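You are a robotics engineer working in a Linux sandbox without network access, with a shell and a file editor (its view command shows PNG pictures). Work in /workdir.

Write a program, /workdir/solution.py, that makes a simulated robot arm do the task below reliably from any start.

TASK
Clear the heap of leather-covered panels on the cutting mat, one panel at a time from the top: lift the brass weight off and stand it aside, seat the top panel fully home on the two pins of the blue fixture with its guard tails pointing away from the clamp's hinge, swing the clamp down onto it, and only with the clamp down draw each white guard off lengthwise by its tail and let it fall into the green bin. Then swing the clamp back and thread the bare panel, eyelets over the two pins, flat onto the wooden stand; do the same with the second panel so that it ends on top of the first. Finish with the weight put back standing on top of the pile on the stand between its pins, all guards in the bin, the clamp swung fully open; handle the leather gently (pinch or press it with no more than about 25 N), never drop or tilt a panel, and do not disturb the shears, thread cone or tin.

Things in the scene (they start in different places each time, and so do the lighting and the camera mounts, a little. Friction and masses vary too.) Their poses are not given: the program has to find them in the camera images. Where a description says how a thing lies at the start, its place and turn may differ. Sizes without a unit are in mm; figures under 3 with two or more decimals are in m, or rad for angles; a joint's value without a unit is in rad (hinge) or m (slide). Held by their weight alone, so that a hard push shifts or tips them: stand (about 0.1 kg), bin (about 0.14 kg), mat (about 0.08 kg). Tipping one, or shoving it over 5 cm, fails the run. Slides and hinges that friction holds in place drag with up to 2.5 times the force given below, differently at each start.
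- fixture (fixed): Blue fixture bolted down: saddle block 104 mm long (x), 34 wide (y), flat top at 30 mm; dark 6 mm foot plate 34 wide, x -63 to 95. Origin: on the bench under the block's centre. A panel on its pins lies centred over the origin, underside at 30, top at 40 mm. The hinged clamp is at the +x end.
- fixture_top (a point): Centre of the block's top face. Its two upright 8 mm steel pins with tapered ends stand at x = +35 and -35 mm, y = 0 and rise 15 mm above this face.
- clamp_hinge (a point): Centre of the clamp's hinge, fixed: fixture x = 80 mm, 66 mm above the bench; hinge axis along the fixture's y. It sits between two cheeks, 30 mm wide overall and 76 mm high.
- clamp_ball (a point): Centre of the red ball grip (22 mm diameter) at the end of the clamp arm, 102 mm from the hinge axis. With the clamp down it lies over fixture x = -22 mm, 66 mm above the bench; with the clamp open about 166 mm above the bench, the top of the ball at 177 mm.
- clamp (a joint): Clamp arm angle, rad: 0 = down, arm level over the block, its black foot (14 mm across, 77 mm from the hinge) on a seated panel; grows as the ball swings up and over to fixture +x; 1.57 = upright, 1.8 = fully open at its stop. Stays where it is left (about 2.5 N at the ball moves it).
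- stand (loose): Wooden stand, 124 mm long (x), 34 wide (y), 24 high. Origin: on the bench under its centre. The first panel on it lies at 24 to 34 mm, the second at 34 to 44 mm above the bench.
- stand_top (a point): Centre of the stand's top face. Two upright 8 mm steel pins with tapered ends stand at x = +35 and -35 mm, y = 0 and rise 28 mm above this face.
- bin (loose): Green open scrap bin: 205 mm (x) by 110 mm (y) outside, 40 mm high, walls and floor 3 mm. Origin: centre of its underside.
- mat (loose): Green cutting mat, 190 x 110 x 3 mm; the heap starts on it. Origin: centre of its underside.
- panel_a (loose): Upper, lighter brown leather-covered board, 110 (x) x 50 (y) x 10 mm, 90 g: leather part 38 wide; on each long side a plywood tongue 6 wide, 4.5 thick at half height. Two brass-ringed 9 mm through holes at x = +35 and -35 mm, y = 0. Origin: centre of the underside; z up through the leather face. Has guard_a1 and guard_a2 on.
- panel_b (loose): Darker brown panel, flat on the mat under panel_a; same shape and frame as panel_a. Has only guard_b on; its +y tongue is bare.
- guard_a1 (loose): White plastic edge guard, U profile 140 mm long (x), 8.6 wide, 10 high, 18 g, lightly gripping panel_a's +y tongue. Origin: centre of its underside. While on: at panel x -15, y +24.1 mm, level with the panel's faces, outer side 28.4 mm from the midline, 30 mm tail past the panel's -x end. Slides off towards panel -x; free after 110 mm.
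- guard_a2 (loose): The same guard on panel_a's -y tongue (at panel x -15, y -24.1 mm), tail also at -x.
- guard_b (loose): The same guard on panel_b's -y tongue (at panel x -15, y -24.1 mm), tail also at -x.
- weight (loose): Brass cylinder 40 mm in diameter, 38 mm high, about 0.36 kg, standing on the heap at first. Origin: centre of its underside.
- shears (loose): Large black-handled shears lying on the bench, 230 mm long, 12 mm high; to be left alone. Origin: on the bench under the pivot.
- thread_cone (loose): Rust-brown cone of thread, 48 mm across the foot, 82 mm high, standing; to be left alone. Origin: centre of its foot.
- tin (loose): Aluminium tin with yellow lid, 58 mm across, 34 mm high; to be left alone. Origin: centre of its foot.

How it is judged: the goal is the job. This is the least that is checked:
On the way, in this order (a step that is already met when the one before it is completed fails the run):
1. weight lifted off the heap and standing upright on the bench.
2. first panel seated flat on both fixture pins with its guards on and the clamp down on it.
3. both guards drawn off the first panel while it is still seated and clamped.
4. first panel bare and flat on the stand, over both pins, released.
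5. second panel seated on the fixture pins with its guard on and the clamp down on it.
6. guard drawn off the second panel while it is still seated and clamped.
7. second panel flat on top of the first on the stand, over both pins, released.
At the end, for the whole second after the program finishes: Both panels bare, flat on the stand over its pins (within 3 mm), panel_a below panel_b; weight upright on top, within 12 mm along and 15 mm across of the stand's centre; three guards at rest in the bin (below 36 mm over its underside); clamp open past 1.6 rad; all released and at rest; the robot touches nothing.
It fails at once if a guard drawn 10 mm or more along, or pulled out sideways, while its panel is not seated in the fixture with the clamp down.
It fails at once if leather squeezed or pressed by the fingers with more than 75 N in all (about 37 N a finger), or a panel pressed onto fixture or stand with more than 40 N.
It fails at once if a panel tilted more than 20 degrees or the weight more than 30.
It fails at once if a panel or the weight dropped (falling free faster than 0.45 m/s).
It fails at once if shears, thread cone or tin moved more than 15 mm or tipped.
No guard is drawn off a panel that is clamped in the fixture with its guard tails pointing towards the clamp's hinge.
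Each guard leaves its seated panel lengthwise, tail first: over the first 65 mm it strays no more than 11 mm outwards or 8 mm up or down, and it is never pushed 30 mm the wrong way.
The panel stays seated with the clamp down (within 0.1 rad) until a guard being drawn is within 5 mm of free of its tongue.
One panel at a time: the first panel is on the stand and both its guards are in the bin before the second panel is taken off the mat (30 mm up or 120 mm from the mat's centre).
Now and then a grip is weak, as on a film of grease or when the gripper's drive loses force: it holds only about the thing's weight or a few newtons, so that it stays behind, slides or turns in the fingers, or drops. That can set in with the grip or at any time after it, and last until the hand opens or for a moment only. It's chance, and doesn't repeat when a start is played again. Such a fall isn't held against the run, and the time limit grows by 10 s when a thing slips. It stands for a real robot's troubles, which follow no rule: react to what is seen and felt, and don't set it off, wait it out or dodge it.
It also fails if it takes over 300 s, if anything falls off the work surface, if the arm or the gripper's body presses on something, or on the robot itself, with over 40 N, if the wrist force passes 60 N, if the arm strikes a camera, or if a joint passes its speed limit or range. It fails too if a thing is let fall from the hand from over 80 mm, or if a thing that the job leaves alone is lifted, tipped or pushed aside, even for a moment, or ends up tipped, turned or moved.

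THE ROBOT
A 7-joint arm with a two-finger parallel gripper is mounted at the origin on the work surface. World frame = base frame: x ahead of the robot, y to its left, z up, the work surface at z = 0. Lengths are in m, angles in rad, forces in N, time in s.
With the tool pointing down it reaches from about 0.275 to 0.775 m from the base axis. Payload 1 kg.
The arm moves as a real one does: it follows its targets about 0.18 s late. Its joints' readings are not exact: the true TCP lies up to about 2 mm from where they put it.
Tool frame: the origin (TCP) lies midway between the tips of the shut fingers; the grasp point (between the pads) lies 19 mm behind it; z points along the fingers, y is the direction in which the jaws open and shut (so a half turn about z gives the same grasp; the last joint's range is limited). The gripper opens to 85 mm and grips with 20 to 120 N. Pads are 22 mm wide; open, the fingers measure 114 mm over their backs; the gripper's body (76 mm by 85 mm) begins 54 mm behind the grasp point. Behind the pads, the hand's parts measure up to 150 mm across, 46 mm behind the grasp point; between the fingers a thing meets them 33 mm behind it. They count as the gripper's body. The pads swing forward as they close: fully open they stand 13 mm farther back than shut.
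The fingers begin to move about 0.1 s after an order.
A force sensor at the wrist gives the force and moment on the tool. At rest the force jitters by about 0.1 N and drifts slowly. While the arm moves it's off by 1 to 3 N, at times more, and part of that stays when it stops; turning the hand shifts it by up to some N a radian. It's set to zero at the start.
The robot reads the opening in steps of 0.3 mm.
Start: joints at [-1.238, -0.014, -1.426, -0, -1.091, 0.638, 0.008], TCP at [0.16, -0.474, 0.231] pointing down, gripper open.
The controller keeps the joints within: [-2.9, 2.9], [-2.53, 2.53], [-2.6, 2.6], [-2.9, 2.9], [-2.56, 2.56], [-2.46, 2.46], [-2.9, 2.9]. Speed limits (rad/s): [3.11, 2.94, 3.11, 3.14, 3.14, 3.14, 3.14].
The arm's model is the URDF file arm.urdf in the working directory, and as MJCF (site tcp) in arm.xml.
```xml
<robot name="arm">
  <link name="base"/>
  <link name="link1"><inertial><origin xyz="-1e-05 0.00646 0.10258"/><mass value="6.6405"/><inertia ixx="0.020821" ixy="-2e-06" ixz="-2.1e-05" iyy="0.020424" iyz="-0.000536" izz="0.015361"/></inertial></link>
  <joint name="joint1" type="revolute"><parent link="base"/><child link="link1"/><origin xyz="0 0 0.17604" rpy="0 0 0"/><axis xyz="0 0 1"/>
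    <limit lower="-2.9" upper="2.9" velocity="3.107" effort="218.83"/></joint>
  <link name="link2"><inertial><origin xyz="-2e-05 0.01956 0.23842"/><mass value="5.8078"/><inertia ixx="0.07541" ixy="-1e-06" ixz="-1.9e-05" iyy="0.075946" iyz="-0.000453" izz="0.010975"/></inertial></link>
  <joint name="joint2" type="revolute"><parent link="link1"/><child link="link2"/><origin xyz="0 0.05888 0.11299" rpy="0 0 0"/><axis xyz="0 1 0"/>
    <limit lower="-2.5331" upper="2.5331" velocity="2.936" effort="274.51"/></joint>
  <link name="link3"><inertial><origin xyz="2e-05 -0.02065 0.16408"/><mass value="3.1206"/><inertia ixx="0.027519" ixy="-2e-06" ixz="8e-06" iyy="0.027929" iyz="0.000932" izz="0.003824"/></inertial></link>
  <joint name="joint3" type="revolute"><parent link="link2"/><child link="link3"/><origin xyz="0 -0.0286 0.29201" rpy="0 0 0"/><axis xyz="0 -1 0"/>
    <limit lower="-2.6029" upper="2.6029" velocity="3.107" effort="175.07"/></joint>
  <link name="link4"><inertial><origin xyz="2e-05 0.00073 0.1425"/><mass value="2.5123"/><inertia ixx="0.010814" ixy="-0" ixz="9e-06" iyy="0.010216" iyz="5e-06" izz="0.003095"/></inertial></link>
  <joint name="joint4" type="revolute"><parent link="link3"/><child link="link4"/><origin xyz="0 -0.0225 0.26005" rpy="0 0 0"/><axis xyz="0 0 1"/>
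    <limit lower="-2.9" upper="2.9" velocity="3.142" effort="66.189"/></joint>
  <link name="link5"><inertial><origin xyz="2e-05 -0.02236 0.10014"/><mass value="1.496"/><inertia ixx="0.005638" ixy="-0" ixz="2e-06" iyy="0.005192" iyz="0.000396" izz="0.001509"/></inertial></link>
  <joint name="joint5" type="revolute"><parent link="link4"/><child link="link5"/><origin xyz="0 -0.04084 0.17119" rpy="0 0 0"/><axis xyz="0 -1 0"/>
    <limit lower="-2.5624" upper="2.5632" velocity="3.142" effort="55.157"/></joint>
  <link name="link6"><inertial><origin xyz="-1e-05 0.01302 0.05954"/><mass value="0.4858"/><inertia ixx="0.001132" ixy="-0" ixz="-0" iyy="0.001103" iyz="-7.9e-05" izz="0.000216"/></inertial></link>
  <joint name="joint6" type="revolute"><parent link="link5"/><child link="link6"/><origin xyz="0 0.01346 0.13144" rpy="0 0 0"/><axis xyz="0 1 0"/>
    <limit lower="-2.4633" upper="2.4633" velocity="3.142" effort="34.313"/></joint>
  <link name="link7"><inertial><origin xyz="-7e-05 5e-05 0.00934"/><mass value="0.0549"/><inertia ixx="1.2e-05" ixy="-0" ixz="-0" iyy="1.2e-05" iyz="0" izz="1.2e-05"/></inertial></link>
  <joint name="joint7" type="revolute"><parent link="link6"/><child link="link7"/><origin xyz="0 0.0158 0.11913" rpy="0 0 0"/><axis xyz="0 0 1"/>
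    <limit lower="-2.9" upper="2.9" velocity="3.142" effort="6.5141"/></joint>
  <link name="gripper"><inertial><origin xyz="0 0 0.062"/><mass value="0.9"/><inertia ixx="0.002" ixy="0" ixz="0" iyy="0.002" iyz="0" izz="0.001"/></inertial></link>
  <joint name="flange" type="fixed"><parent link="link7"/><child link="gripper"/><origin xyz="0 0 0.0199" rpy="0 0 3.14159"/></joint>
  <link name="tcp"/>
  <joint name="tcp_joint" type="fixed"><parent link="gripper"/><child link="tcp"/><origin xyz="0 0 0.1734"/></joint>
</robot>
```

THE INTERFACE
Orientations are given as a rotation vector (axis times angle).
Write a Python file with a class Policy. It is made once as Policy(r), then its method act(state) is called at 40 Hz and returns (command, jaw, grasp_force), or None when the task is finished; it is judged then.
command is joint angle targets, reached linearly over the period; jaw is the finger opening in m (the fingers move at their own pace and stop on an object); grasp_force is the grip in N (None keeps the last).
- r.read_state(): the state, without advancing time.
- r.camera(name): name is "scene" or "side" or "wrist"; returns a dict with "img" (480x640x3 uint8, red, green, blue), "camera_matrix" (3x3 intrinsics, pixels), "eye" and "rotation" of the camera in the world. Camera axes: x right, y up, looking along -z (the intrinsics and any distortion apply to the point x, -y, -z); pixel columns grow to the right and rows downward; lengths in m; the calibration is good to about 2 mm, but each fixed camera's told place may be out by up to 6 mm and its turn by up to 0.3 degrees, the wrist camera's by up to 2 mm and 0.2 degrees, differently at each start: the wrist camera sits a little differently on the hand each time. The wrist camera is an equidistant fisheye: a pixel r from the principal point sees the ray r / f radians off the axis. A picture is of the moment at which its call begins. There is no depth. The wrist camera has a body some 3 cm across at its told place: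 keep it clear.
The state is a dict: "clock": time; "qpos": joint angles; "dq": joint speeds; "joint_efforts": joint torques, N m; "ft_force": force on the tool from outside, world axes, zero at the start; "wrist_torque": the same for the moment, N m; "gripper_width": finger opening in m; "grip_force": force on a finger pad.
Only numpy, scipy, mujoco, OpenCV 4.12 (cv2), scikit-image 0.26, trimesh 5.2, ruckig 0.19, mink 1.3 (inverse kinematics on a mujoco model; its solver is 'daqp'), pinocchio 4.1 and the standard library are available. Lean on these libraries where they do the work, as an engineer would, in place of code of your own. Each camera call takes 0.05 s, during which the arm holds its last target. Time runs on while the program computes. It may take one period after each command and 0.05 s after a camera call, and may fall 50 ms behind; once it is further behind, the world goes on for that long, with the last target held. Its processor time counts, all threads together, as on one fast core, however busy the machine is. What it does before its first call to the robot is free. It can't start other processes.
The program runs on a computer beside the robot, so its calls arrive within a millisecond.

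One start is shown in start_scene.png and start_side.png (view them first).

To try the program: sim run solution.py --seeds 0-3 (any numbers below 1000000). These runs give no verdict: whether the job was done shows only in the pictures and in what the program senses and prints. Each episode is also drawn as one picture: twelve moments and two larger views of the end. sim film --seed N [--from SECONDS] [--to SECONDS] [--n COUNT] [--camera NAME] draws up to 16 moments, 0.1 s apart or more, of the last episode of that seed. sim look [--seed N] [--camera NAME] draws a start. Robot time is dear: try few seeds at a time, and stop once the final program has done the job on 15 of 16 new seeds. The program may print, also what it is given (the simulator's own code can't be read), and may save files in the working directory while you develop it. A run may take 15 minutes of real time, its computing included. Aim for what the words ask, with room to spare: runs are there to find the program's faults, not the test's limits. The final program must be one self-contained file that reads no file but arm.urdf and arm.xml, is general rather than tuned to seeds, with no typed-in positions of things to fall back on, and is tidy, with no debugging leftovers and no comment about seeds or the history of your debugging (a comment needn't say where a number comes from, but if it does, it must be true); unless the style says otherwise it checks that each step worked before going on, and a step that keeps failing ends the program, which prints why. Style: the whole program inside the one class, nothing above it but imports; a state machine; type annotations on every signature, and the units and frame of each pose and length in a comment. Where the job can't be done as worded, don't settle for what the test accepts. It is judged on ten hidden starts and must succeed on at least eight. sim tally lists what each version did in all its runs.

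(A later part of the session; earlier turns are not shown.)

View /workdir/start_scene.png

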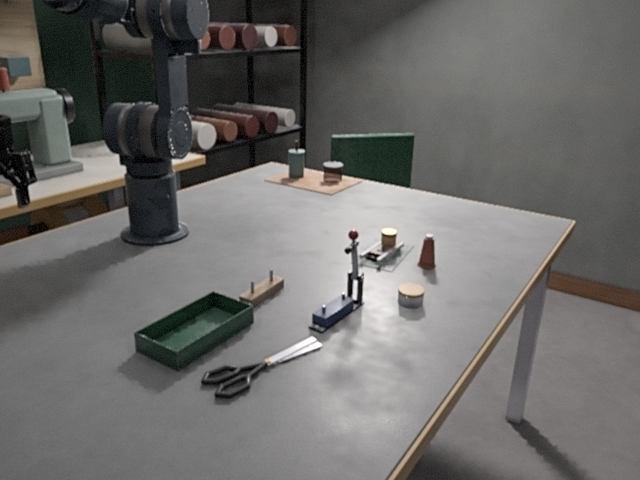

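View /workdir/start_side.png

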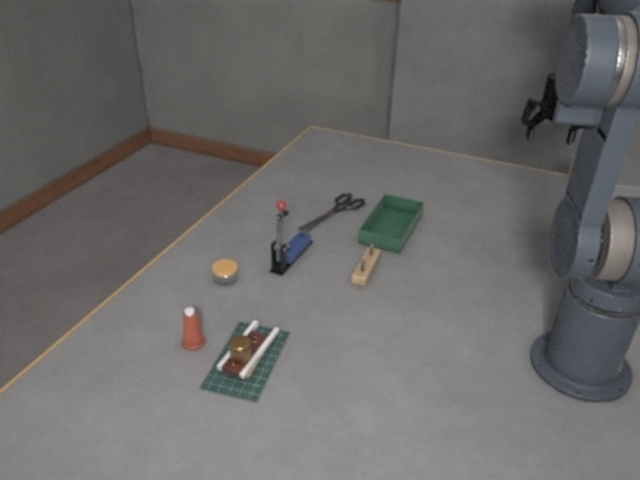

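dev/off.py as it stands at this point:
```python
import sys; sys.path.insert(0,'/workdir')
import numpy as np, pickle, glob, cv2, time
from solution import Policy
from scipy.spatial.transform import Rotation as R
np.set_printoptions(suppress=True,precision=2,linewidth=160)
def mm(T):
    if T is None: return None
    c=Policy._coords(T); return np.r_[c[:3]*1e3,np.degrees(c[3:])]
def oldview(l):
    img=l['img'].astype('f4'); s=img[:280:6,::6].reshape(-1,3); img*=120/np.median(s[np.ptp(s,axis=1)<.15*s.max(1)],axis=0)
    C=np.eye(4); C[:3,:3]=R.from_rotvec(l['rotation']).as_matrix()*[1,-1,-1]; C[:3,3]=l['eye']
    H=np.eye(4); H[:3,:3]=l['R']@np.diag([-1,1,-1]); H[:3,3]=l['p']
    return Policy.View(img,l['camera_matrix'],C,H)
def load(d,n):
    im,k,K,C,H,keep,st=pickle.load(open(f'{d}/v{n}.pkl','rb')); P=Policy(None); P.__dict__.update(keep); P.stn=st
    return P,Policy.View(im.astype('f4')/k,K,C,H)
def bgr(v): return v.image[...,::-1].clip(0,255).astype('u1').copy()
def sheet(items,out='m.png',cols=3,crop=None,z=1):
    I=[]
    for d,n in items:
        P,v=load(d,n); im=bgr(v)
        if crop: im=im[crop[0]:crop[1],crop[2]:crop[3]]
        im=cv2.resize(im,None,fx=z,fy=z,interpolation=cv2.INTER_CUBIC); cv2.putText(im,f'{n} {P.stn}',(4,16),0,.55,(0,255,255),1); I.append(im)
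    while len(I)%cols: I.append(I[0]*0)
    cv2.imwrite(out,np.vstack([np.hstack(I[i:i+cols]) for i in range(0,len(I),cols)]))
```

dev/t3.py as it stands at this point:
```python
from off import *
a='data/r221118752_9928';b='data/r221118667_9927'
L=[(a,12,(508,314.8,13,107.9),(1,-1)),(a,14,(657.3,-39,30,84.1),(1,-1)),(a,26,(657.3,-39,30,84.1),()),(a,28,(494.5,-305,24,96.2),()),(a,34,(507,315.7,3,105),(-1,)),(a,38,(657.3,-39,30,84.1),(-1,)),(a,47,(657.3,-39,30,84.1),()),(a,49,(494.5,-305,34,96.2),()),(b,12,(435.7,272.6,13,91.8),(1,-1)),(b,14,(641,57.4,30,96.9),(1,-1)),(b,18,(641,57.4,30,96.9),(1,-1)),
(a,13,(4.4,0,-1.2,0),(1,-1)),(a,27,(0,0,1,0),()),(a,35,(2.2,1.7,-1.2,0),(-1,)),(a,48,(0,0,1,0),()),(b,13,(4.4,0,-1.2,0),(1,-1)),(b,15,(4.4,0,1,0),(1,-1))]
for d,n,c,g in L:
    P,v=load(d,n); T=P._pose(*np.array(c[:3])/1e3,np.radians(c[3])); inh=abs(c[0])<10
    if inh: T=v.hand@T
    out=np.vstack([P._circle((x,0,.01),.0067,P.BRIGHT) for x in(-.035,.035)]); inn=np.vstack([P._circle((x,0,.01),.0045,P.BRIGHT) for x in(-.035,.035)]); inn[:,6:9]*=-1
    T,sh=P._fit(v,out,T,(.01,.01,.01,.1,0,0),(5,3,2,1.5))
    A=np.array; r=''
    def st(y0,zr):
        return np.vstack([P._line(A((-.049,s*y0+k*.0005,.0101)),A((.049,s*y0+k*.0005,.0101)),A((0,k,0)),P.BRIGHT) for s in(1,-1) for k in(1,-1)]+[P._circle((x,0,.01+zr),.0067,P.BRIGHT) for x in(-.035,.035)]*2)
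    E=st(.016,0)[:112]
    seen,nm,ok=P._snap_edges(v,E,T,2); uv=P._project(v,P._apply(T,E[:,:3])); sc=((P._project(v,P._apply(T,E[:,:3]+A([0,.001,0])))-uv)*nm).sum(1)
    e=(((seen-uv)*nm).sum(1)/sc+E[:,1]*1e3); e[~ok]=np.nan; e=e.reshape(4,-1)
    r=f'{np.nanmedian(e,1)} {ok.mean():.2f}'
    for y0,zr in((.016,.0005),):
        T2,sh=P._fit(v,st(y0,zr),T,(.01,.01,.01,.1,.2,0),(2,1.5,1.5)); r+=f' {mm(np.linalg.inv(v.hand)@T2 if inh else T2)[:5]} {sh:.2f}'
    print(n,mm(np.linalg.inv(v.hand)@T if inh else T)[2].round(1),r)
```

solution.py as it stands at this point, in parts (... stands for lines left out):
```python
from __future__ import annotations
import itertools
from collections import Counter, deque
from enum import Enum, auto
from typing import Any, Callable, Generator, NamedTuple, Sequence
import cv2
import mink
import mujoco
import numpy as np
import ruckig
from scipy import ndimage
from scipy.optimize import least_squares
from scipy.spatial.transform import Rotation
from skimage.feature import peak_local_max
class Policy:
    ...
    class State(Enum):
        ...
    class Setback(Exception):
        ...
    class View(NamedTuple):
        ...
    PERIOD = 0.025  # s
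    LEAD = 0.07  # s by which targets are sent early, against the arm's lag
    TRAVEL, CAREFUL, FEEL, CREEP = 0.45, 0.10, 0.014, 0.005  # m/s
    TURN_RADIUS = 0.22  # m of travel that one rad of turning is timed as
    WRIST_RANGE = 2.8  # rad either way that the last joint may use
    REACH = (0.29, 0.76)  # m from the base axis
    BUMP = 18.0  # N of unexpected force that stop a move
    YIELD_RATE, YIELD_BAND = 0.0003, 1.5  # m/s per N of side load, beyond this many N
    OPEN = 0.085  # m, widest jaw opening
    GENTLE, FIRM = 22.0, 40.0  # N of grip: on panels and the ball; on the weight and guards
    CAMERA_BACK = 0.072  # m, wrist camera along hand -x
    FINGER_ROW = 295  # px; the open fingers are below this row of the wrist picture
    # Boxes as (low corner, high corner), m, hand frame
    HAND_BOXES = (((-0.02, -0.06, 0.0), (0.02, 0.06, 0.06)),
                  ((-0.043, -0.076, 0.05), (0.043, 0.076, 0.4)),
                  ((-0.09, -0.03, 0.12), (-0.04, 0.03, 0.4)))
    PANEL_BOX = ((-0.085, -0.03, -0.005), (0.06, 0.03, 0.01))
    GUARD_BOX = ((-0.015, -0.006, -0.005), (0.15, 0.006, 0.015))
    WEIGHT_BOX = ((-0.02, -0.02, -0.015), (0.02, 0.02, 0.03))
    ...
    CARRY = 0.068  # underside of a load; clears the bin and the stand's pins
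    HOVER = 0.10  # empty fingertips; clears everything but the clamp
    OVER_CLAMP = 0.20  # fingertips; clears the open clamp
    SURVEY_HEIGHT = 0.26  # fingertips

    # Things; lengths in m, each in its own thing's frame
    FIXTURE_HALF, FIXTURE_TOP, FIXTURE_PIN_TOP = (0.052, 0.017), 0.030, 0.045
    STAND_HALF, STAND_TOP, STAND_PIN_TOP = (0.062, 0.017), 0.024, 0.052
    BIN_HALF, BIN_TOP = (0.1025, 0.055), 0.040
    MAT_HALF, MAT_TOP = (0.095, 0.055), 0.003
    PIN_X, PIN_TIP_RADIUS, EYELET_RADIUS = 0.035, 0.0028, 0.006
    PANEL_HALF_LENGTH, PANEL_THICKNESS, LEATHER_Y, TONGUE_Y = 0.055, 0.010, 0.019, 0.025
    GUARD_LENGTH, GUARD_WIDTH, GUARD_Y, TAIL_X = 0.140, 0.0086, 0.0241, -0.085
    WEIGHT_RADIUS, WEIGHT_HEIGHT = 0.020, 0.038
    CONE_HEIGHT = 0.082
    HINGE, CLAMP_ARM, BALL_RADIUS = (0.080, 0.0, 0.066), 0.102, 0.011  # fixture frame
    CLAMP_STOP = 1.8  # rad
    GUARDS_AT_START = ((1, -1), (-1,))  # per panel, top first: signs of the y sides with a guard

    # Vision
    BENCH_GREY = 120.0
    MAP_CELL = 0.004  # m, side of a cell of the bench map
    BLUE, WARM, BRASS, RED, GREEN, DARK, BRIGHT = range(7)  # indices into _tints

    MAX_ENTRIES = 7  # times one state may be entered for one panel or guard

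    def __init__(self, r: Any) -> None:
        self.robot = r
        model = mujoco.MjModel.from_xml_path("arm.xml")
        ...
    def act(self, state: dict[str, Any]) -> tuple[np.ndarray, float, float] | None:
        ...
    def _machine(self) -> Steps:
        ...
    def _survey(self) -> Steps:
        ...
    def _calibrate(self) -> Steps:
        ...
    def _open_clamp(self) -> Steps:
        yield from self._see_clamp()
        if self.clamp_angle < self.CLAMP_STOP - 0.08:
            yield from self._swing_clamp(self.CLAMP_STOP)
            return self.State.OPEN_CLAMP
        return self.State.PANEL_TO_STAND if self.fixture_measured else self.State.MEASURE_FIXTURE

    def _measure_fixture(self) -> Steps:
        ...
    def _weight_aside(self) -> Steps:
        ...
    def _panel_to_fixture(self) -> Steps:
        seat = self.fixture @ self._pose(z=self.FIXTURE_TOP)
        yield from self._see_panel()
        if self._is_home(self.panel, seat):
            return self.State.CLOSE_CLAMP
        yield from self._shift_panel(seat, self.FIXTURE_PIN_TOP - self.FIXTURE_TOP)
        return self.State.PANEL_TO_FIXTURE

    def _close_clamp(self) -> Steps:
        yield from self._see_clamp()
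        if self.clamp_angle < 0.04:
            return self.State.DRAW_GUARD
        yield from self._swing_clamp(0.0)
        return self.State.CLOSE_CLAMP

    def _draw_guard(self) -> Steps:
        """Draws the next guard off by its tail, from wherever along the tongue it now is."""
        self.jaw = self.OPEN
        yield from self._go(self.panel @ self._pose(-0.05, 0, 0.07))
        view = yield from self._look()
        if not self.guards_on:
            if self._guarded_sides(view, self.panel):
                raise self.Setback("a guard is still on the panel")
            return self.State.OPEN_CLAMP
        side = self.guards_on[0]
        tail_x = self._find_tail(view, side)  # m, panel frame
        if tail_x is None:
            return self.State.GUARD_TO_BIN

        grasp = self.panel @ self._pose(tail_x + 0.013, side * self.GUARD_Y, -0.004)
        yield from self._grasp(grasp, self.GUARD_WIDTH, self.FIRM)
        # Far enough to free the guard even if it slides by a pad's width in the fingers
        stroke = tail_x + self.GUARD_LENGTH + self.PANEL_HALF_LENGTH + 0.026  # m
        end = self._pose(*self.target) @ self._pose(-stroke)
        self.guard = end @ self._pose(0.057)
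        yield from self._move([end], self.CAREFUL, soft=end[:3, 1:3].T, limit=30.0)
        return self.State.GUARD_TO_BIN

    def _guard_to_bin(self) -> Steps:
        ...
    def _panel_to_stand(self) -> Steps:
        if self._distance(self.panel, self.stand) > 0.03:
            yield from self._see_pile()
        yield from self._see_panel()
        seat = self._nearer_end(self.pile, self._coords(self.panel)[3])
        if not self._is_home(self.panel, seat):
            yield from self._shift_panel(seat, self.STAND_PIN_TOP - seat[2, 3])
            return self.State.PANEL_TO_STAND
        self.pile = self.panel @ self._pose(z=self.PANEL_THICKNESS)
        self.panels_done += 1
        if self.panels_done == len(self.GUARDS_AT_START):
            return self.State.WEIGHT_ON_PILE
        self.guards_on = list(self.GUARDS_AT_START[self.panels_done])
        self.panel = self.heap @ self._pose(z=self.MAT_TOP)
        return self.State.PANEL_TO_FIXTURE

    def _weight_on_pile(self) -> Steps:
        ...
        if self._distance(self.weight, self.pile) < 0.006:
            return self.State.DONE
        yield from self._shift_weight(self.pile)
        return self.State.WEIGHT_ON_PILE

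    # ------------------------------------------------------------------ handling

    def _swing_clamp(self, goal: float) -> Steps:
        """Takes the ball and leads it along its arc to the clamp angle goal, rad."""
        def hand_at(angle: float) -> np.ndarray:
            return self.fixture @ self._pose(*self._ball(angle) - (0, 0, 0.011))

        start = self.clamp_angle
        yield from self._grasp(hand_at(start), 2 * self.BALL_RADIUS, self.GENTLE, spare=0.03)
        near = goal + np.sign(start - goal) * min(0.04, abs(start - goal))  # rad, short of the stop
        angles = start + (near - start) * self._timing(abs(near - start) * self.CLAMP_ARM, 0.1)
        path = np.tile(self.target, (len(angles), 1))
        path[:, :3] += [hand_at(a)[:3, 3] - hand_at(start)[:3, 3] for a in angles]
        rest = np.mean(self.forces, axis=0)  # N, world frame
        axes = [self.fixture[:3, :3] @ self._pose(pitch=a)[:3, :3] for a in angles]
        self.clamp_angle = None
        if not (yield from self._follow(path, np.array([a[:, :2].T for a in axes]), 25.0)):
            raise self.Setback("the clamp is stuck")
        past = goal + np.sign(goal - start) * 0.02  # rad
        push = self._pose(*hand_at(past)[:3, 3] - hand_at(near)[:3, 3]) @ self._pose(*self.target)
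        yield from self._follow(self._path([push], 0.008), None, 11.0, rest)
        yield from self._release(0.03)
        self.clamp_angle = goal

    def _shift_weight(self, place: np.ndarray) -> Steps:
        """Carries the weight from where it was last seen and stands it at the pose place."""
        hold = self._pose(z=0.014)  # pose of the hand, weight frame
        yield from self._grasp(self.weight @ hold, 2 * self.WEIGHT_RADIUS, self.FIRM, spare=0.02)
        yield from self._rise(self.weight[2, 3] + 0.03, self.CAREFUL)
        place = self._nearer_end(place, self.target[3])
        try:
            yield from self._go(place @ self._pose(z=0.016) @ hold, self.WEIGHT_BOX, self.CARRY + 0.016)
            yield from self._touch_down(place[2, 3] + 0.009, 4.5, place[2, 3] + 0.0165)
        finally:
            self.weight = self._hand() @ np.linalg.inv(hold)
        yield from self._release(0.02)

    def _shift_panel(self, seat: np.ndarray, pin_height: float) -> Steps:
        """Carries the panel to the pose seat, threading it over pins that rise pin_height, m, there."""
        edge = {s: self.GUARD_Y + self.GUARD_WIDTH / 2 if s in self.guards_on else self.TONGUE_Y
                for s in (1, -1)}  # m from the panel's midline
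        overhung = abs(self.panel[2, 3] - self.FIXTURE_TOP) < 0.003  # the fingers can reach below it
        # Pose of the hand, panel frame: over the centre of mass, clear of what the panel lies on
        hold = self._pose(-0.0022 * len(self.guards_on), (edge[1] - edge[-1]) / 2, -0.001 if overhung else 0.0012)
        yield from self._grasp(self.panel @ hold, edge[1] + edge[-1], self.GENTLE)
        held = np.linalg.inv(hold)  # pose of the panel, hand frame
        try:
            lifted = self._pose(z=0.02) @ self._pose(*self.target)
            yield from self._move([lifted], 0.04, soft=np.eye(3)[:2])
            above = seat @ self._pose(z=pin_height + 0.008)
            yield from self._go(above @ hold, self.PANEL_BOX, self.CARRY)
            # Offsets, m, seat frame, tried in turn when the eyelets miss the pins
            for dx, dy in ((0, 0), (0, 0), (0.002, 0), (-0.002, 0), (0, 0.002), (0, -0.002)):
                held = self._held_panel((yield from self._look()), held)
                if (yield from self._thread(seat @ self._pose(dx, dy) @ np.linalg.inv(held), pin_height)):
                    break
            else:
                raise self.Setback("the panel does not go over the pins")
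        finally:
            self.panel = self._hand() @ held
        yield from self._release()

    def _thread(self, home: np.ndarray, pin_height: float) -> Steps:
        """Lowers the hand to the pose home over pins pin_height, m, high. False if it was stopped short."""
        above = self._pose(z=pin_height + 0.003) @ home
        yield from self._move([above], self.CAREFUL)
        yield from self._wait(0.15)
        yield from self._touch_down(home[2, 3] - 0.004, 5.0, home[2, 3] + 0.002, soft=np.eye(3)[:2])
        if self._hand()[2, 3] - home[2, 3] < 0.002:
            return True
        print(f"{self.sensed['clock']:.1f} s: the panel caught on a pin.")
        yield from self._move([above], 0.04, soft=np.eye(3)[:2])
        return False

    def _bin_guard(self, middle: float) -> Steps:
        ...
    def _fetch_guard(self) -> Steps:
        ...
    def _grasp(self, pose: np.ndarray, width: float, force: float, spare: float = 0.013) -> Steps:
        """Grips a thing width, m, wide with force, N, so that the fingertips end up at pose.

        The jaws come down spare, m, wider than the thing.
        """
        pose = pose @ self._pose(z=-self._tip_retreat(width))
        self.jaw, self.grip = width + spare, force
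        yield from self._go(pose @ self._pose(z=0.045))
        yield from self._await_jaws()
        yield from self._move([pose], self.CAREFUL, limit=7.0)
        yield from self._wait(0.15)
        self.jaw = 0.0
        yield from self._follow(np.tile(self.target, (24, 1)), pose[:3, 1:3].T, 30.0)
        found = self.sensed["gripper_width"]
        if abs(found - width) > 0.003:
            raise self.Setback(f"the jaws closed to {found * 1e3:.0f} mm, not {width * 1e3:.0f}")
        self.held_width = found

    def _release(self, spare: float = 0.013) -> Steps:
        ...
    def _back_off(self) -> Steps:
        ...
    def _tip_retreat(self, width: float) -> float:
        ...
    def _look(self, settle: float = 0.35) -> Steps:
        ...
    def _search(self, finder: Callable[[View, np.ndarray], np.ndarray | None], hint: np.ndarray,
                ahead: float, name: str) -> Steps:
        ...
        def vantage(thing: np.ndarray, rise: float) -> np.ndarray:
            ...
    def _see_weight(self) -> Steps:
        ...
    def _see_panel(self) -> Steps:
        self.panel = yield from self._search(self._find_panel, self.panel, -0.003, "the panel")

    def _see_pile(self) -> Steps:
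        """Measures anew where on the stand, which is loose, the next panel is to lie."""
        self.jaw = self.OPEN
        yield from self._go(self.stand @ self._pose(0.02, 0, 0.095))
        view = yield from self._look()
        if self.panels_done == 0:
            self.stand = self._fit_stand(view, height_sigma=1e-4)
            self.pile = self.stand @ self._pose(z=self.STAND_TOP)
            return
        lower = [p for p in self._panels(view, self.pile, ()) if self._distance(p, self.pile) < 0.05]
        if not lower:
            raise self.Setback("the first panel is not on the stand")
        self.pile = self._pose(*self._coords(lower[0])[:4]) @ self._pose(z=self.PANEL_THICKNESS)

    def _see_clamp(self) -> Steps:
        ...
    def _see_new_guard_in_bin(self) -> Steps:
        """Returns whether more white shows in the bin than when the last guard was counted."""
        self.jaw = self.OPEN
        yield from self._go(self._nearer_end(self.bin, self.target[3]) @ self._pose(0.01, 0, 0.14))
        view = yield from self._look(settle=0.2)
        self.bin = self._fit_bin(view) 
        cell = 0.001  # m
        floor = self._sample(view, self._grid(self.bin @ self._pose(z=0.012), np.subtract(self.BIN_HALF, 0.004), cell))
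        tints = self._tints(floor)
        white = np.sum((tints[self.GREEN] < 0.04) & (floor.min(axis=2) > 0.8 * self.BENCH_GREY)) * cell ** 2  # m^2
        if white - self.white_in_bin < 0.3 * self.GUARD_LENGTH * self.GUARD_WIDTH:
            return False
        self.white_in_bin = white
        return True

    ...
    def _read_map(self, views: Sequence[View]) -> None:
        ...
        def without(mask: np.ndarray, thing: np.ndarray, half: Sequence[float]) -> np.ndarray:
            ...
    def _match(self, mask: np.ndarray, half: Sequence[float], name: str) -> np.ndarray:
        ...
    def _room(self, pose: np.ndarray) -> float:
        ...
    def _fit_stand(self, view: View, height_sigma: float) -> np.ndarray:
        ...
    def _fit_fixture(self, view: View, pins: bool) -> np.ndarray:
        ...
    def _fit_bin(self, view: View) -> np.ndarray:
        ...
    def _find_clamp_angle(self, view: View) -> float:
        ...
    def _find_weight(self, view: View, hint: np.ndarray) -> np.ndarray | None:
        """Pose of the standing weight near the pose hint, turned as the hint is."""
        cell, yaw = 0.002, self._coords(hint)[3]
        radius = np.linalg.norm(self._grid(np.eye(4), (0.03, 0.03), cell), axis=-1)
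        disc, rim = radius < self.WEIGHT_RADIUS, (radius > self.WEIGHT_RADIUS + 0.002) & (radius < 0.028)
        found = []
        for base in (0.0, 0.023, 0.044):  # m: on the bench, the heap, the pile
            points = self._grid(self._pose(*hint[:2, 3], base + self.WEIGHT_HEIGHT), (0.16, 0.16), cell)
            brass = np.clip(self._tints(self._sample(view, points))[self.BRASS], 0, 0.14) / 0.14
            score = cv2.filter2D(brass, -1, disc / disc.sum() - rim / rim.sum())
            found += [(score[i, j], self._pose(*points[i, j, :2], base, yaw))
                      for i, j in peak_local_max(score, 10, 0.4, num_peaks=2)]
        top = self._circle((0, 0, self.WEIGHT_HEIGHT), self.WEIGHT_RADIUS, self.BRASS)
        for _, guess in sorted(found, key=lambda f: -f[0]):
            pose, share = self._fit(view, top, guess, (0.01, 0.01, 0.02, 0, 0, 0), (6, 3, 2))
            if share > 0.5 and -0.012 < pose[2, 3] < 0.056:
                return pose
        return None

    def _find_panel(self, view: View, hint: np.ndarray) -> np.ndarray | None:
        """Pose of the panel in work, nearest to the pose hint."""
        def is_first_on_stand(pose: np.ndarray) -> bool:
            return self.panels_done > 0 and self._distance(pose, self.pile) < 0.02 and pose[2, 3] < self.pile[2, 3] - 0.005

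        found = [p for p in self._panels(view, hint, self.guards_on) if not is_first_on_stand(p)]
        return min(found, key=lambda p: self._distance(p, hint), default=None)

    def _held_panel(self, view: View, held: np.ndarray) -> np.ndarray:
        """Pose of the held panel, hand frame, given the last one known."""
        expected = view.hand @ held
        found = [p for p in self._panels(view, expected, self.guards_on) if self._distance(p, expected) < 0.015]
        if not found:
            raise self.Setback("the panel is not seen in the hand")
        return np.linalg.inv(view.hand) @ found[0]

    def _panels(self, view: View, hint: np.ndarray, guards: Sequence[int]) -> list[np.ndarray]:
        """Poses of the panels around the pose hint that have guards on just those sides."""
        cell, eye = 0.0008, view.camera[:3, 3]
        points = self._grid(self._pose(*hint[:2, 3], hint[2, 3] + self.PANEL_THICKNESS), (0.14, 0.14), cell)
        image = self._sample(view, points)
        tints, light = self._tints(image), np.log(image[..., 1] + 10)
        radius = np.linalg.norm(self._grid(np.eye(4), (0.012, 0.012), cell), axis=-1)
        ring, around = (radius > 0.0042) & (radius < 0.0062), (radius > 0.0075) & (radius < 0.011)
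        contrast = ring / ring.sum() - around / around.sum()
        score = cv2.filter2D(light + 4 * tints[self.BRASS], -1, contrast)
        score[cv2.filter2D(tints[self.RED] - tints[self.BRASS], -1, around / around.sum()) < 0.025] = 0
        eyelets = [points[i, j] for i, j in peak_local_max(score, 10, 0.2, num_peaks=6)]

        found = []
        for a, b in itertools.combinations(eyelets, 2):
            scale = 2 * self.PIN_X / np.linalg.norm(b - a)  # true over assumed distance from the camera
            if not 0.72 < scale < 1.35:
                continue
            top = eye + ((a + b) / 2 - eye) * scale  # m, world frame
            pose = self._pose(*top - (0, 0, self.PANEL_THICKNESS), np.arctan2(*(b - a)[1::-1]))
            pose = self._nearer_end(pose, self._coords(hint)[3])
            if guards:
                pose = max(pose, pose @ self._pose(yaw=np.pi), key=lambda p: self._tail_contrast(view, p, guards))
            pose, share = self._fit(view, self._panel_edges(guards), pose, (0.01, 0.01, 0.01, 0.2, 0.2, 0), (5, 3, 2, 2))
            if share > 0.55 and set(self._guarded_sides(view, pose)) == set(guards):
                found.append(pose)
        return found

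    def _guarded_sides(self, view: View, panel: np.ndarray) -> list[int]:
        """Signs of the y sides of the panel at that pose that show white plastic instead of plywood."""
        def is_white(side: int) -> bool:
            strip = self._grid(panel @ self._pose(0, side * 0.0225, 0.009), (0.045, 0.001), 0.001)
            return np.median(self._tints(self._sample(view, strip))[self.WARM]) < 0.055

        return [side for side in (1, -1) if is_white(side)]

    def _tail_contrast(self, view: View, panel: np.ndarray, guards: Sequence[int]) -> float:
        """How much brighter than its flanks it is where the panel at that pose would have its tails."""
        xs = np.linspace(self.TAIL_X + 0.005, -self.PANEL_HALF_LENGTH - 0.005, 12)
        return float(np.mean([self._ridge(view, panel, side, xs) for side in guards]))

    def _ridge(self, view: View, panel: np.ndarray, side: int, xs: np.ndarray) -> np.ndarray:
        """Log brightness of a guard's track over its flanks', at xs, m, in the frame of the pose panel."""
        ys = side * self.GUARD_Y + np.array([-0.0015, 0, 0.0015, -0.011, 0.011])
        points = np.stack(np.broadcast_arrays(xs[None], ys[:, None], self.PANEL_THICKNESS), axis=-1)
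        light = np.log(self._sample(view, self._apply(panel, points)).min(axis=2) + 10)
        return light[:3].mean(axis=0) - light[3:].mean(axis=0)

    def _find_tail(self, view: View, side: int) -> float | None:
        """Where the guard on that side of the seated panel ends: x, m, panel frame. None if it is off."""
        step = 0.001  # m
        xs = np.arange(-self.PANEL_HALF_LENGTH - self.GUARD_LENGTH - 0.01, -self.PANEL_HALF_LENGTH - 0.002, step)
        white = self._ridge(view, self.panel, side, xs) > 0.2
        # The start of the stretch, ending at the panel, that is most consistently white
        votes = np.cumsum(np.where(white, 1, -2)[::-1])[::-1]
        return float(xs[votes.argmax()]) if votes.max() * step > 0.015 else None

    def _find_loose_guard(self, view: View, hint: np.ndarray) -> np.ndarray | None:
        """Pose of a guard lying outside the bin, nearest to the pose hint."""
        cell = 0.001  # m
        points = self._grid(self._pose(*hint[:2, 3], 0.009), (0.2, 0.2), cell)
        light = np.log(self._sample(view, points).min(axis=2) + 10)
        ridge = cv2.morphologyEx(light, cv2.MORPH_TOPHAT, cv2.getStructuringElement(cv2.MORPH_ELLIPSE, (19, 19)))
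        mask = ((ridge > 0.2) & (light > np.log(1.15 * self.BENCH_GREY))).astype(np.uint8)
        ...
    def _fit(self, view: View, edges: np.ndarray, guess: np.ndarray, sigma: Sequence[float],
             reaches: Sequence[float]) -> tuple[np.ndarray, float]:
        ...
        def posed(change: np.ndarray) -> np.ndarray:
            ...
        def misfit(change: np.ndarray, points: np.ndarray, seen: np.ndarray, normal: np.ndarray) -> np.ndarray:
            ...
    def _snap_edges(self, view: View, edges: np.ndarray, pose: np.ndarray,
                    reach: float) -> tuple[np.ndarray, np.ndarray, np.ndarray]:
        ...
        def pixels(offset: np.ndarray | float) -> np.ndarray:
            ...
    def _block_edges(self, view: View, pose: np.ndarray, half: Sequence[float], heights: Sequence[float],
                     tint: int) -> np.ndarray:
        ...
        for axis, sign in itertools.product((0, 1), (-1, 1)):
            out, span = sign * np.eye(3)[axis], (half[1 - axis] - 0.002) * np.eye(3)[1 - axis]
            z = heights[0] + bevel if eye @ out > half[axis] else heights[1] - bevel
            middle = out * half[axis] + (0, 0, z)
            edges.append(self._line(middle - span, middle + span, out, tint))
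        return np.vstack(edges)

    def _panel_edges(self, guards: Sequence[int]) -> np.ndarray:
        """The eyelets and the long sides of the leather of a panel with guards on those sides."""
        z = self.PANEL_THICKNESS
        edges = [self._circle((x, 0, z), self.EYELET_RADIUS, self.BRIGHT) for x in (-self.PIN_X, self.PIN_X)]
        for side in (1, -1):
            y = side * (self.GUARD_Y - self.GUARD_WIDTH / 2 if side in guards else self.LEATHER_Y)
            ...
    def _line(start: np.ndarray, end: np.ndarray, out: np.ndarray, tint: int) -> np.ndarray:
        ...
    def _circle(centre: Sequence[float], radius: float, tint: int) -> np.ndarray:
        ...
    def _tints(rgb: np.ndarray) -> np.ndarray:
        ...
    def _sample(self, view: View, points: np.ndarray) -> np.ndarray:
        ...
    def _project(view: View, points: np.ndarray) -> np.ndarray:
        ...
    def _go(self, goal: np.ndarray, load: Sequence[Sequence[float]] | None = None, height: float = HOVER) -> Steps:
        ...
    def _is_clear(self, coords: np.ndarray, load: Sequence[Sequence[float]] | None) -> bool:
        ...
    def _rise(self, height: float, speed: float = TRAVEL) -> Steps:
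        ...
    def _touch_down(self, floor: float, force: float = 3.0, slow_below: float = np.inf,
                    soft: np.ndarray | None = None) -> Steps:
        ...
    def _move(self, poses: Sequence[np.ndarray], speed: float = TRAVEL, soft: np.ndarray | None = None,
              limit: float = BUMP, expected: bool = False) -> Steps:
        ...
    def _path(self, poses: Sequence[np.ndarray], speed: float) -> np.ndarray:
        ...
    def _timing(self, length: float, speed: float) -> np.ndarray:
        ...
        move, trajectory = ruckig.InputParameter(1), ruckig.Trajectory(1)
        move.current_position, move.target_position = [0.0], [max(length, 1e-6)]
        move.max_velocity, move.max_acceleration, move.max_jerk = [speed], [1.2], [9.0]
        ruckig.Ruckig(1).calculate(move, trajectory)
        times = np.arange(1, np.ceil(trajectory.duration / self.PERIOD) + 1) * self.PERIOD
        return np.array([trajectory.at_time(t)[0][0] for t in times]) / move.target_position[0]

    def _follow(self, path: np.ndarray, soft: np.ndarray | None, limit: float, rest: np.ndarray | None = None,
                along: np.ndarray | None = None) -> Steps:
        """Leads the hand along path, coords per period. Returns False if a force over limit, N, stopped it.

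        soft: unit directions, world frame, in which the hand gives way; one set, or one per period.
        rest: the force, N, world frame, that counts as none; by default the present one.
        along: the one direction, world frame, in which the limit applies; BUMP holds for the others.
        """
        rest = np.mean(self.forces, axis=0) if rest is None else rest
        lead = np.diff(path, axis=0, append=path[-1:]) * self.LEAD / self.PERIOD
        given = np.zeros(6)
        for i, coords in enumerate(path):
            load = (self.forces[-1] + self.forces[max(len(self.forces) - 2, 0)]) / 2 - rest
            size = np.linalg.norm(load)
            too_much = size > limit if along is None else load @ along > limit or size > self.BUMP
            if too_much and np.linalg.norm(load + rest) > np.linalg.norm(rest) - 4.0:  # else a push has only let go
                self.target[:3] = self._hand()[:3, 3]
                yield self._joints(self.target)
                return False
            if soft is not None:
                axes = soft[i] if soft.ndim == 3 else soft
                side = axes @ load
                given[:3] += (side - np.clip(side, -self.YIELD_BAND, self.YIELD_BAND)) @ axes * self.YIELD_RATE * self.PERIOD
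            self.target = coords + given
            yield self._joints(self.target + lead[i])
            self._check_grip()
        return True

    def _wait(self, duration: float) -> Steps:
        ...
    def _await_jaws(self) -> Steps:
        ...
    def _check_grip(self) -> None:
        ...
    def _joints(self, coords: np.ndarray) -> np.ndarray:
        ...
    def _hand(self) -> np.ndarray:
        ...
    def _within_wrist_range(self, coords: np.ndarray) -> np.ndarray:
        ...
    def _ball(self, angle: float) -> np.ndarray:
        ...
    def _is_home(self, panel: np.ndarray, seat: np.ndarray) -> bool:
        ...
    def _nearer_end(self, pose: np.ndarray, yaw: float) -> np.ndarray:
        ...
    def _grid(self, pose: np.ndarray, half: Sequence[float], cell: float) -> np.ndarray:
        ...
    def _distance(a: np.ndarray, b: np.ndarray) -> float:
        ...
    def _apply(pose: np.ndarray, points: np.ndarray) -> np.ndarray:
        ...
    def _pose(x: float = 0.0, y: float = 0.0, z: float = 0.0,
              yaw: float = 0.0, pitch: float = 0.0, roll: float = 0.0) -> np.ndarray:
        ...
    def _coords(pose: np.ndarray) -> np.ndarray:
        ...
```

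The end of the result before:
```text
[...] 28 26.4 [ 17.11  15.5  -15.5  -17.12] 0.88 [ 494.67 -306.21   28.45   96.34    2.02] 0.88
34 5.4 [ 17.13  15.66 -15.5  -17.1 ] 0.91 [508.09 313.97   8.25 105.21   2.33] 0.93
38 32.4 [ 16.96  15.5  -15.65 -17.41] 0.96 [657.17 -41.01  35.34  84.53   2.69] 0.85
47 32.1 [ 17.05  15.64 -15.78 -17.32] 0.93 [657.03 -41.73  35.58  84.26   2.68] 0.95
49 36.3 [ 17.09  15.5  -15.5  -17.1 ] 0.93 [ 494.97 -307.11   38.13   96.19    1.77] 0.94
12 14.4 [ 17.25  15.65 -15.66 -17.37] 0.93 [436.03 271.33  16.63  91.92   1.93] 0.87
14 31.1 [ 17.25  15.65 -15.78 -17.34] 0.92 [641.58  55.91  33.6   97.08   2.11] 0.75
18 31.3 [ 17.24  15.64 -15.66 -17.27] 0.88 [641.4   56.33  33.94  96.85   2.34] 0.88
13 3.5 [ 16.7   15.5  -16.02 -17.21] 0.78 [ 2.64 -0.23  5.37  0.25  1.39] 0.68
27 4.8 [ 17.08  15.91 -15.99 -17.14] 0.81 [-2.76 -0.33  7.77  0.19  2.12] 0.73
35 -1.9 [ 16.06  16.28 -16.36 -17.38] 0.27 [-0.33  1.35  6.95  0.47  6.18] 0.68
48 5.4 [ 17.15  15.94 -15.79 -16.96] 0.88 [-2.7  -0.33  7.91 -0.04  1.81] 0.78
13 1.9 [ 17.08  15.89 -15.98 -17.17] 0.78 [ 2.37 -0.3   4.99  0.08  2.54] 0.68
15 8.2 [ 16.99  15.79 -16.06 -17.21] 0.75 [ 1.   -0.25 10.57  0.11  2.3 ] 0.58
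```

```bash
cd /workdir; cat > dev/ed.py <<'E'
s=open('/workdir/solution.py').read()
def rep(a,b):
    global s
    assert s.count(a)==1,(s.count(a),a)
    s=s.replace(a,b)
def meth(name,new):
    global s
    import re
    m=re.search(r'(    @staticmethod\n)?    def '+name+r'\(.*?\n(?=\n    (def |@|# ---)|\Z)',s,re.S); assert m,name
    s=s[:m.start()]+new.lstrip('\n')+s[m.end():]
def save(): open('/workdir/solution.py','w').write(s)
E
cd dev; python - <<'E'
from ed import *
rep("""    PIN_X, PIN_TIP_RADIUS, EYELET_RADIUS = 0.035, 0.0028, 0.006
    PANEL_HALF_LENGTH, PANEL_THICKNESS, LEATHER_Y, TONGUE_Y = 0.055, 0.010, 0.019, 0.025
""","""    PIN_X, PIN_TIP_RADIUS, EYELET_RADIUS, EYELET_TOP = 0.035, 0.0028, 0.0067, 0.0107
    PANEL_HALF_LENGTH, PANEL_THICKNESS, STITCH_Y, TONGUE_Y = 0.055, 0.010, 0.0165, 0.025
""")
rep("GENTLE, FIRM = 22.0, 40.0  # N of grip: on panels and the ball; on the weight and guards","GENTLE, FIRM = 20.0, 30.0  # N of grip: on panels and the ball; on the weight and guards")
meth('_panel_edges','''
    def _eyelet_edges(self) -> np.ndarray:
        """The outer rims of a panel's two eyelets."""
        return np.vstack([self._circle((x, 0, self.EYELET_TOP), self.EYELET_RADIUS, self.BRIGHT)
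                          for x in (-self.PIN_X, self.PIN_X)])

    def _stitch_edges(self) -> np.ndarray:
        """Both sides of a panel's two rows of stitches."""
        edges = []
        for row, side in itertools.product((1, -1), repeat=2):
            middle = np.array((0, row * self.STITCH_Y + side * 0.0007, self.PANEL_THICKNESS))  # m, panel frame
            edges.append(self._line(middle - (0.049, 0, 0), middle + (0.045, 0, 0), np.array((0, side, 0)), self.BRIGHT))
        return np.vstack(edges)
''')
meth('_find_panel','''
    def _find_panel(self, view: View, hint: np.ndarray) -> np.ndarray | None:
        """Pose of the panel in work, nearest to the pose hint."""
        def is_first_on_stand(pose: np.ndarray) -> bool:
            return self.panels_done > 0 and self._distance(pose, self.pile) < 0.02 and pose[2, 3] < self.pile[2, 3] - 0.005

        found = [p for p in self._panels(view, hint, self.guards_on) if not is_first_on_stand(p)]
        return min(found, key=lambda p: self._distance(p, hint), default=None)
''')
meth('_held_panel','''
    def _held_panel(self, view: View, gripped: np.ndarray) -> np.ndarray:
        """Pose of the held panel, hand frame; it may have slid or turned from the pose gripped, same frame."""
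        guesses = [view.hand @ gripped @ self._pose(z=-sunk, pitch=pitch)
                   for pitch in self.PITCHES for sunk in (0.0, 0.005)]  # rad; m
        pose = self._fit_panel(view, guesses)
        if pose is None:
            raise self.Setback("the panel is not seen in the hand")
        return self._levelled(np.linalg.inv(view.hand) @ pose, [gripped[2, 3]])
''')
meth('_panels','''
    def _panels(self, view: View, hint: np.ndarray, guards: Sequence[int]) -> list[np.ndarray]:
        """Poses of the panels around the pose hint that have guards on just those sides."""
        cell, eye = 0.0008, view.camera[:3, 3]  # m; m, world frame
        points = self._grid(self._pose(*hint[:2, 3], hint[2, 3] + self.EYELET_TOP), (0.14, 0.14), cell)
        image = self._sample(view, points)
        tints, light = self._tints(image), np.log(image[..., 1] + 10)
        radius = np.linalg.norm(self._grid(np.eye(4), (0.012, 0.012), cell), axis=-1)
        ring, around = (radius > 0.0045) & (radius < self.EYELET_RADIUS), (radius > 0.008) & (radius < 0.0115)
        score = cv2.filter2D(light + 4 * tints[self.BRASS], -1, ring / ring.sum() - around / around.sum())
        leather = tints[self.RED] - tints[self.BRASS]
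        score[cv2.filter2D(leather, -1, around / around.sum()) < 0] = 0

        def spanning(a: np.ndarray, b: np.ndarray, pitch: float) -> np.ndarray:
            """Pose, at pitch, rad, of a panel whose eyelets are seen towards the points a and b, m."""
            rays = (np.array([a, b]) - eye) / (eye[2] - a[2])  # per m of height
            depths = eye[2] - a[2] + self.PIN_X * np.sin(pitch) * np.array([-1.0, 1.0])  # m under the camera
            for _ in range(4):
                span = depths[1] * rays[1] - depths[0] * rays[0]
                depths += depths.mean() * (2 * self.PIN_X / np.linalg.norm(span) - 1)
            return self._pose(*eye + depths @ rays / 2, np.arctan2(span[1], span[0]), pitch) @ self._pose(z=-self.EYELET_TOP)

        found = []
        for first, second in itertools.combinations(peak_local_max(score, 10, 0.2, num_peaks=6), 2):
            a, b = points[tuple(first)], points[tuple(second)]
            between = leather[tuple(np.linspace(first, second, 20)[4:-4].round().astype(int).T)]
            if not 0.72 < 2 * self.PIN_X / np.linalg.norm(b - a) < 1.35 or np.median(between) < 0.02:
                continue
            pose = self._fit_panel(view, [spanning(a, b, pitch) for pitch in self.PITCHES])
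            if pose is None:
                continue
            pose = self._nearer_end(pose, self._coords(hint)[3])
            if guards:
                pose = max(pose, pose @ self._pose(yaw=np.pi), key=lambda p: self._tail_contrast(view, p, guards))
            if set(self._guarded_sides(view, pose)) == set(guards):
                found.append(self._levelled(pose, [hint[2, 3], 0.0]))
        return found

    def _fit_panel(self, view: View, guesses: Sequence[np.ndarray]) -> np.ndarray | None:
        """Pose of the panel from the first of the poses guesses that leads to a good fit, or the best fair one."""
        eyelets = self._eyelet_edges()
        edges = np.vstack([eyelets, eyelets, self._stitch_edges()])
        best, best_share = None, 0.55
        for guess in guesses:
            pose, share = self._fit(view, eyelets, guess, (0.004, 0.004, 0.004, 0.05, 0, 0), (6, 3))
            if share > 0.4:
                pose, share = self._fit(view, edges, pose, (0.004, 0.004, 0.004, 0.05, 0.1, 0), (2.5, 1.5, 1.5))
            if share > best_share:
                best, best_share = pose, share
            if best_share > 0.7:
                break
        return best

    def _levelled(self, pose: np.ndarray, heights: Sequence[float]) -> np.ndarray:
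        """The pose laid flat at the first of the heights, m, same frame, that it is at within the fit's error."""
        x, y, z, yaw, pitch, _ = self._coords(pose)
        near = [h for h in heights if abs(z - h) < 0.0035 and abs(pitch) < 0.035]
        return self._pose(x, y, near[0], yaw) if near else pose
''')
rep("""    BLUE, WARM,""","""    PITCHES = (0.0, 0.1, -0.1, 0.2, -0.2, 0.3, -0.3)  # rad, at which a panel is looked for
    BLUE, WARM,""")
rep("return light[:3].mean(axis=0) - light[3:].mean(axis=0)","return light[:3].mean(axis=0) - light[3:].max(axis=0)")
rep("self._ridge(view, self.panel, side, xs) > 0.2","self._ridge(view, self.panel, side, xs) > 0.12")
rep("""        if tail_x is None:
""","""        if tail_x is None:
            if side in self._guarded_sides(view, self.panel):
                raise self.Setback("the guard's tail is not seen")
""")
rep("""            if share > 0.5 and -0.012 < pose[2, 3] < 0.056:
                return pose
""","""            pose = self._levelled_weight(pose)
""".replace("            pose = self._levelled_weight(pose)\n","""            base = min(bases, key=lambda b: abs(b - pose[2, 3]))
            if share > 0.5 and abs(base - pose[2, 3]) < 0.014:
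                return self._pose(*pose[:2, 3], base, yaw)
"""))
rep("""        for base in (0.0, 0.023, 0.044):  # m: on the bench, the heap, the pile
""","""        # It stands on the bench, the heap or the pile
        bases = (0.0, self.MAT_TOP + 2 * self.PANEL_THICKNESS, self.STAND_TOP + 2 * self.PANEL_THICKNESS)  # m
        for base in bases:
""")
rep("self.WEIGHT_HEIGHT), self.WEIGHT_RADIUS, self.BRASS)","self.WEIGHT_HEIGHT), self.WEIGHT_RADIUS - 0.0005, self.BRASS)  # inside the bevel")
meth('_swing_clamp','''
    def _swing_clamp(self, goal: float) -> Steps:
        """Takes the ball and leads it along its arc to the stop at the clamp angle goal, rad."""
        def arc(start: float, end: float, speed: float) -> tuple[np.ndarray, np.ndarray]:
            """Path of the hand between two angles, rad, at speed, m/s, and the directions across it."""
            angles = start + (end - start) * self._timing(abs(end - start) * self.CLAMP_ARM, speed)
            path = np.tile(self.target, (len(angles), 1))
            path[:, :3] += np.array([self._ball(a) - self._ball(start) for a in angles]) @ self.fixture[:3, :3].T
            return path, np.array([(self.fixture @ self._pose(pitch=a))[:3, :2].T for a in angles])

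        angle, way = self.clamp_angle, np.sign(goal - self.clamp_angle)
        hold = self.fixture @ self._pose(*self._ball(angle) - (0, 0, 0.011))
        yield from self._grasp(hold, 2 * self.BALL_RADIUS, self.GENTLE, spare=0.03)
        self.clamp_angle = None
        near = goal - way * min(0.02, abs(goal - angle))  # rad
        if not (yield from self._follow(*arc(angle, near, 0.1), 35.0)):
            raise self.Setback("the clamp is stuck")
        yield from self._wait(0.1)
        forward = way * (self.fixture @ self._pose(pitch=goal))[:3, 2]  # the way the ball goes, world frame
        yield from self._follow(*arc(near, goal + way * 0.08, 0.01), 6.0, along=-forward)
        self.clamp_angle = goal
        yield from self._release(0.03)
''')
rep("""        hold = self._pose(z=0.014)  # pose of the hand, weight frame
        yield from self._grasp(self.weight @ hold, 2 * self.WEIGHT_RADIUS, self.FIRM, spare=0.02)
""","""        width = 2 * self.WEIGHT_RADIUS  # m
        yield from self._grasp(self.weight @ self._pose(z=0.014), width, self.FIRM, spare=0.02)
        hold = self._pose(z=0.014 - self._tip_retreat(width))  # pose of the hand, weight frame
""")
rep("self._touch_down(place[2, 3] + 0.009, 4.5, place[2, 3] + 0.0165)","self._touch_down((place @ hold)[2, 3] - 0.005, 4.5, (place @ hold)[2, 3] + 0.002)")
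rep("place @ self._pose(z=0.016) @ hold","place @ self._pose(z=0.012) @ hold")
meth('_shift_panel','''
    def _shift_panel(self, seat: np.ndarray, pin_height: float) -> Steps:
        """Carries the panel to the pose seat, threading it over pins that rise pin_height, m, there."""
        edge = {s: self.GUARD_Y + self.GUARD_WIDTH / 2 - 0.0005 if s in self.guards_on else self.TONGUE_Y
                for s in (1, -1)}  # m from the panel's midline, a guard's play taken up
        width = edge[1] + edge[-1]  # m
        overhung = abs(self.panel[2, 3] - self.FIXTURE_TOP) < 0.003  # the fingers can reach below it
        # Pose of the fingertips, panel frame: at the centre of mass, clear of what the panel lies on
        tips = self._pose(-0.002 * len(self.guards_on), (edge[1] - edge[-1]) / 2, -0.001 if overhung else 0.0012)
        yield from self._grasp(self.panel @ tips, width, self.GENTLE)
        held = gripped = self._pose(z=self._tip_retreat(width)) @ np.linalg.inv(tips)  # pose of the panel, hand frame
        try:
            lifted = self._pose(z=0.018) @ self._pose(*self.target)
            yield from self._move([lifted], 0.04, soft=np.eye(3)[:2], limit=25.0)
            above = seat @ self._pose(z=pin_height + 0.008)
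            yield from self._go(above @ np.linalg.inv(held), self.PANEL_BOX, self.CARRY)
            # Offsets, m, seat frame, tried in turn when the eyelets miss the pins
            for dx, dy in ((0, 0), (0, 0), (0.002, 0), (-0.002, 0), (0, 0.002), (0, -0.002)):
                held = self._held_panel((yield from self._look(settle=0.25)), gripped)
                if (yield from self._thread(seat @ self._pose(dx, dy) @ np.linalg.inv(held), pin_height)):
                    break
            else:
                raise self.Setback("the panel does not go over the pins")
            held = np.linalg.inv(self._hand()) @ seat
        finally:
            self.panel = self._hand() @ held
        yield from self._release()
''')
rep("self._hand()[2, 3] - home[2, 3] < 0.002:","self._hand()[2, 3] - home[2, 3] < 0.0025:")
rep("""        yield from self._follow(np.tile(self.target, (24, 1)), pose[:3, 1:3].T, 30.0)
""","""        closing = 0.38 + spare / 0.14  # s
        yield from self._follow(np.tile(self.target, (round(closing / self.PERIOD), 1)), pose[:3, 1:3].T, 30.0)
""")
rep("""limit: float, rest: np.ndarray | None = None,
                along: np.ndarray | None = None)""","""limit: float, along: np.ndarray | None = None)""")
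rep("""        rest: the force, N, world frame, that counts as none; by default the present one.
""","")
rep("rest = np.mean(self.forces, axis=0) if rest is None else rest","rest = np.mean(self.forces, axis=0)  # N, world frame")
rep("""        lower = [p for p in self._panels(view, self.pile, ()) if self._distance(p, self.pile) < 0.05]""",
"""        expected = self.pile @ self._pose(z=-self.PANEL_THICKNESS)
        lower = [p for p in self._panels(view, expected, ()) if self._distance(p, expected) < 0.05]""")
rep("self._fit_bin(view) \n","self._fit_bin(view)\n")
save()
E
cd ..; cat > dev/t4.py <<'E'
from off import *
a='data/r221118752_9928';b='data/r221118667_9927'
for d,ns in((a,(12,14,26,28,29,30,31,34,36,38,47,49)),(b,(12,14,16,18,20,21,26,27,33,40))):
    for n in ns:
        P,v=load(d,n); P._levelled=lambda p,h:p; t=time.time(); print(n,mm(P._find_panel(v,P.panel)),round(time.time()-t,2))
for d,n,c in[(a,13,(4.4,0,3.4)),(a,27,(0,0,4.2)),(a,35,(2.2,1.7,2.6)),(a,37,(2.2,1.7,4.6)),(a,48,(0,0,4.2)),(b,13,(4.4,0,3.4)),(b,15,(4.4,0,5.6)),(b,17,(4.4,0,5.6)),(b,19,(4.4,0,5.6)),(b,39,(4.4,0,3.4))]:
    P,v=load(d,n); P._levelled=lambda p,h:p; t=time.time()
    try: print('held',n,mm(P._held_panel(v,P._pose(*np.array(c)/1e3))),round(time.time()-t,2))
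    except P.Setback: print(n,'fail')
for d,n in[(a,10),(a,11),(a,50),(a,51),(b,10),(b,11)]:
    P,v=load(d,n); print(mm(P._find_weight(v,P.weight)))
for n in(18,20,41):
    P,v=load(a,n); print([P._find_tail(v,s) for s in(1,-1)],P._guarded_sides(v,P.panel))
E
python dev/t4.py
```

```text
12 [507.87 315.58  14.74 108.02   0.12   0.  ] 0.46
14 [657.36 -40.17  31.78  84.18   0.54  -0.  ] 0.1
26 [657.49 -40.16  31.43  83.93   0.3   -0.  ] 0.51
28 None 0.04
29 [507.45 315.44   4.11 105.02  -0.28  -0.  ] 0.31
30 [506.77 316.83   1.77 104.64 -10.83  -0.1 ] 1.46
31 [507.46 315.51   3.7  105.03  -0.74   0.  ] 0.11
34 [507.47 315.54   3.72 105.02  -0.67  -0.  ] 0.09
36 [657.42 -38.81  30.9   84.16  -0.52   0.  ] 0.35
38 [657.21 -39.47  31.36  84.42  -0.02   0.  ] 0.37
47 [657.02 -39.99  31.39  84.15   0.05   0.  ] 0.21
49 [ 494.66 -305.86   34.67   96.03   -0.58    0.  ] 0.09
12 [436.   272.3   13.93  91.93   0.14   0.  ] 0.09
14 None 0.42
16 None 0.05
18 None 0.05
20 None 0.04
21 None 0.05
26 None 0.28
27 [641.41  55.49  44.21  97.4   -2.82   0.71] 0.74
33 [638.7   56.12  41.95  91.74  -9.96  -0.  ] 2.16
40 None 0.04
held 13 [ 4.44  0.05  2.17  0.08 -0.73 -0.  ] 0.06
held 27 [-0.9  -0.03  4.4   0.01  0.03  0.  ] 0.05
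held 35 [ 1.17  1.61  4.07  0.37  4.63 -0.  ] 0.06
held 37 [-0.49  1.63  7.91 -0.21 -0.76 -0.  ] 0.06
held 48 [-0.96 -0.04  4.68 -0.19 -0.27 -0.  ] 0.05
held 13 [ 3.97 -0.02  1.6  -0.08 -0.45 -0.  ] 0.05
held 15 [ 2.63  0.04  7.48 -0.15 -0.32  0.  ] 0.06
held 17 [ 3.81 -0.    9.56 -0.06  4.4   0.01] 0.54
held 19 [ 1.69  0.02  9.08 -0.34 -0.72  0.  ] 0.06
held 39 [ 3.55  0.05  6.91 -0.04  3.17  0.  ] 0.22
[512.73 296.15  23.   108.29   0.     0.  ]
[415.83  99.88   0.    84.23   0.     0.  ]
[415.75  99.62   0.    84.23   0.     0.  ]
[ 495.38 -305.2    44.     95.97    0.      0.  ]
[434.29 280.58  23.    84.22   0.     0.  ]
[423.64  92.22   0.    96.26   0.     0.  ]
[-0.08499999999999991, -0.08599999999999991] [1, -1]
[None, -0.08599999999999991] [-1]
[None, -0.08499999999999991] [-1]
```

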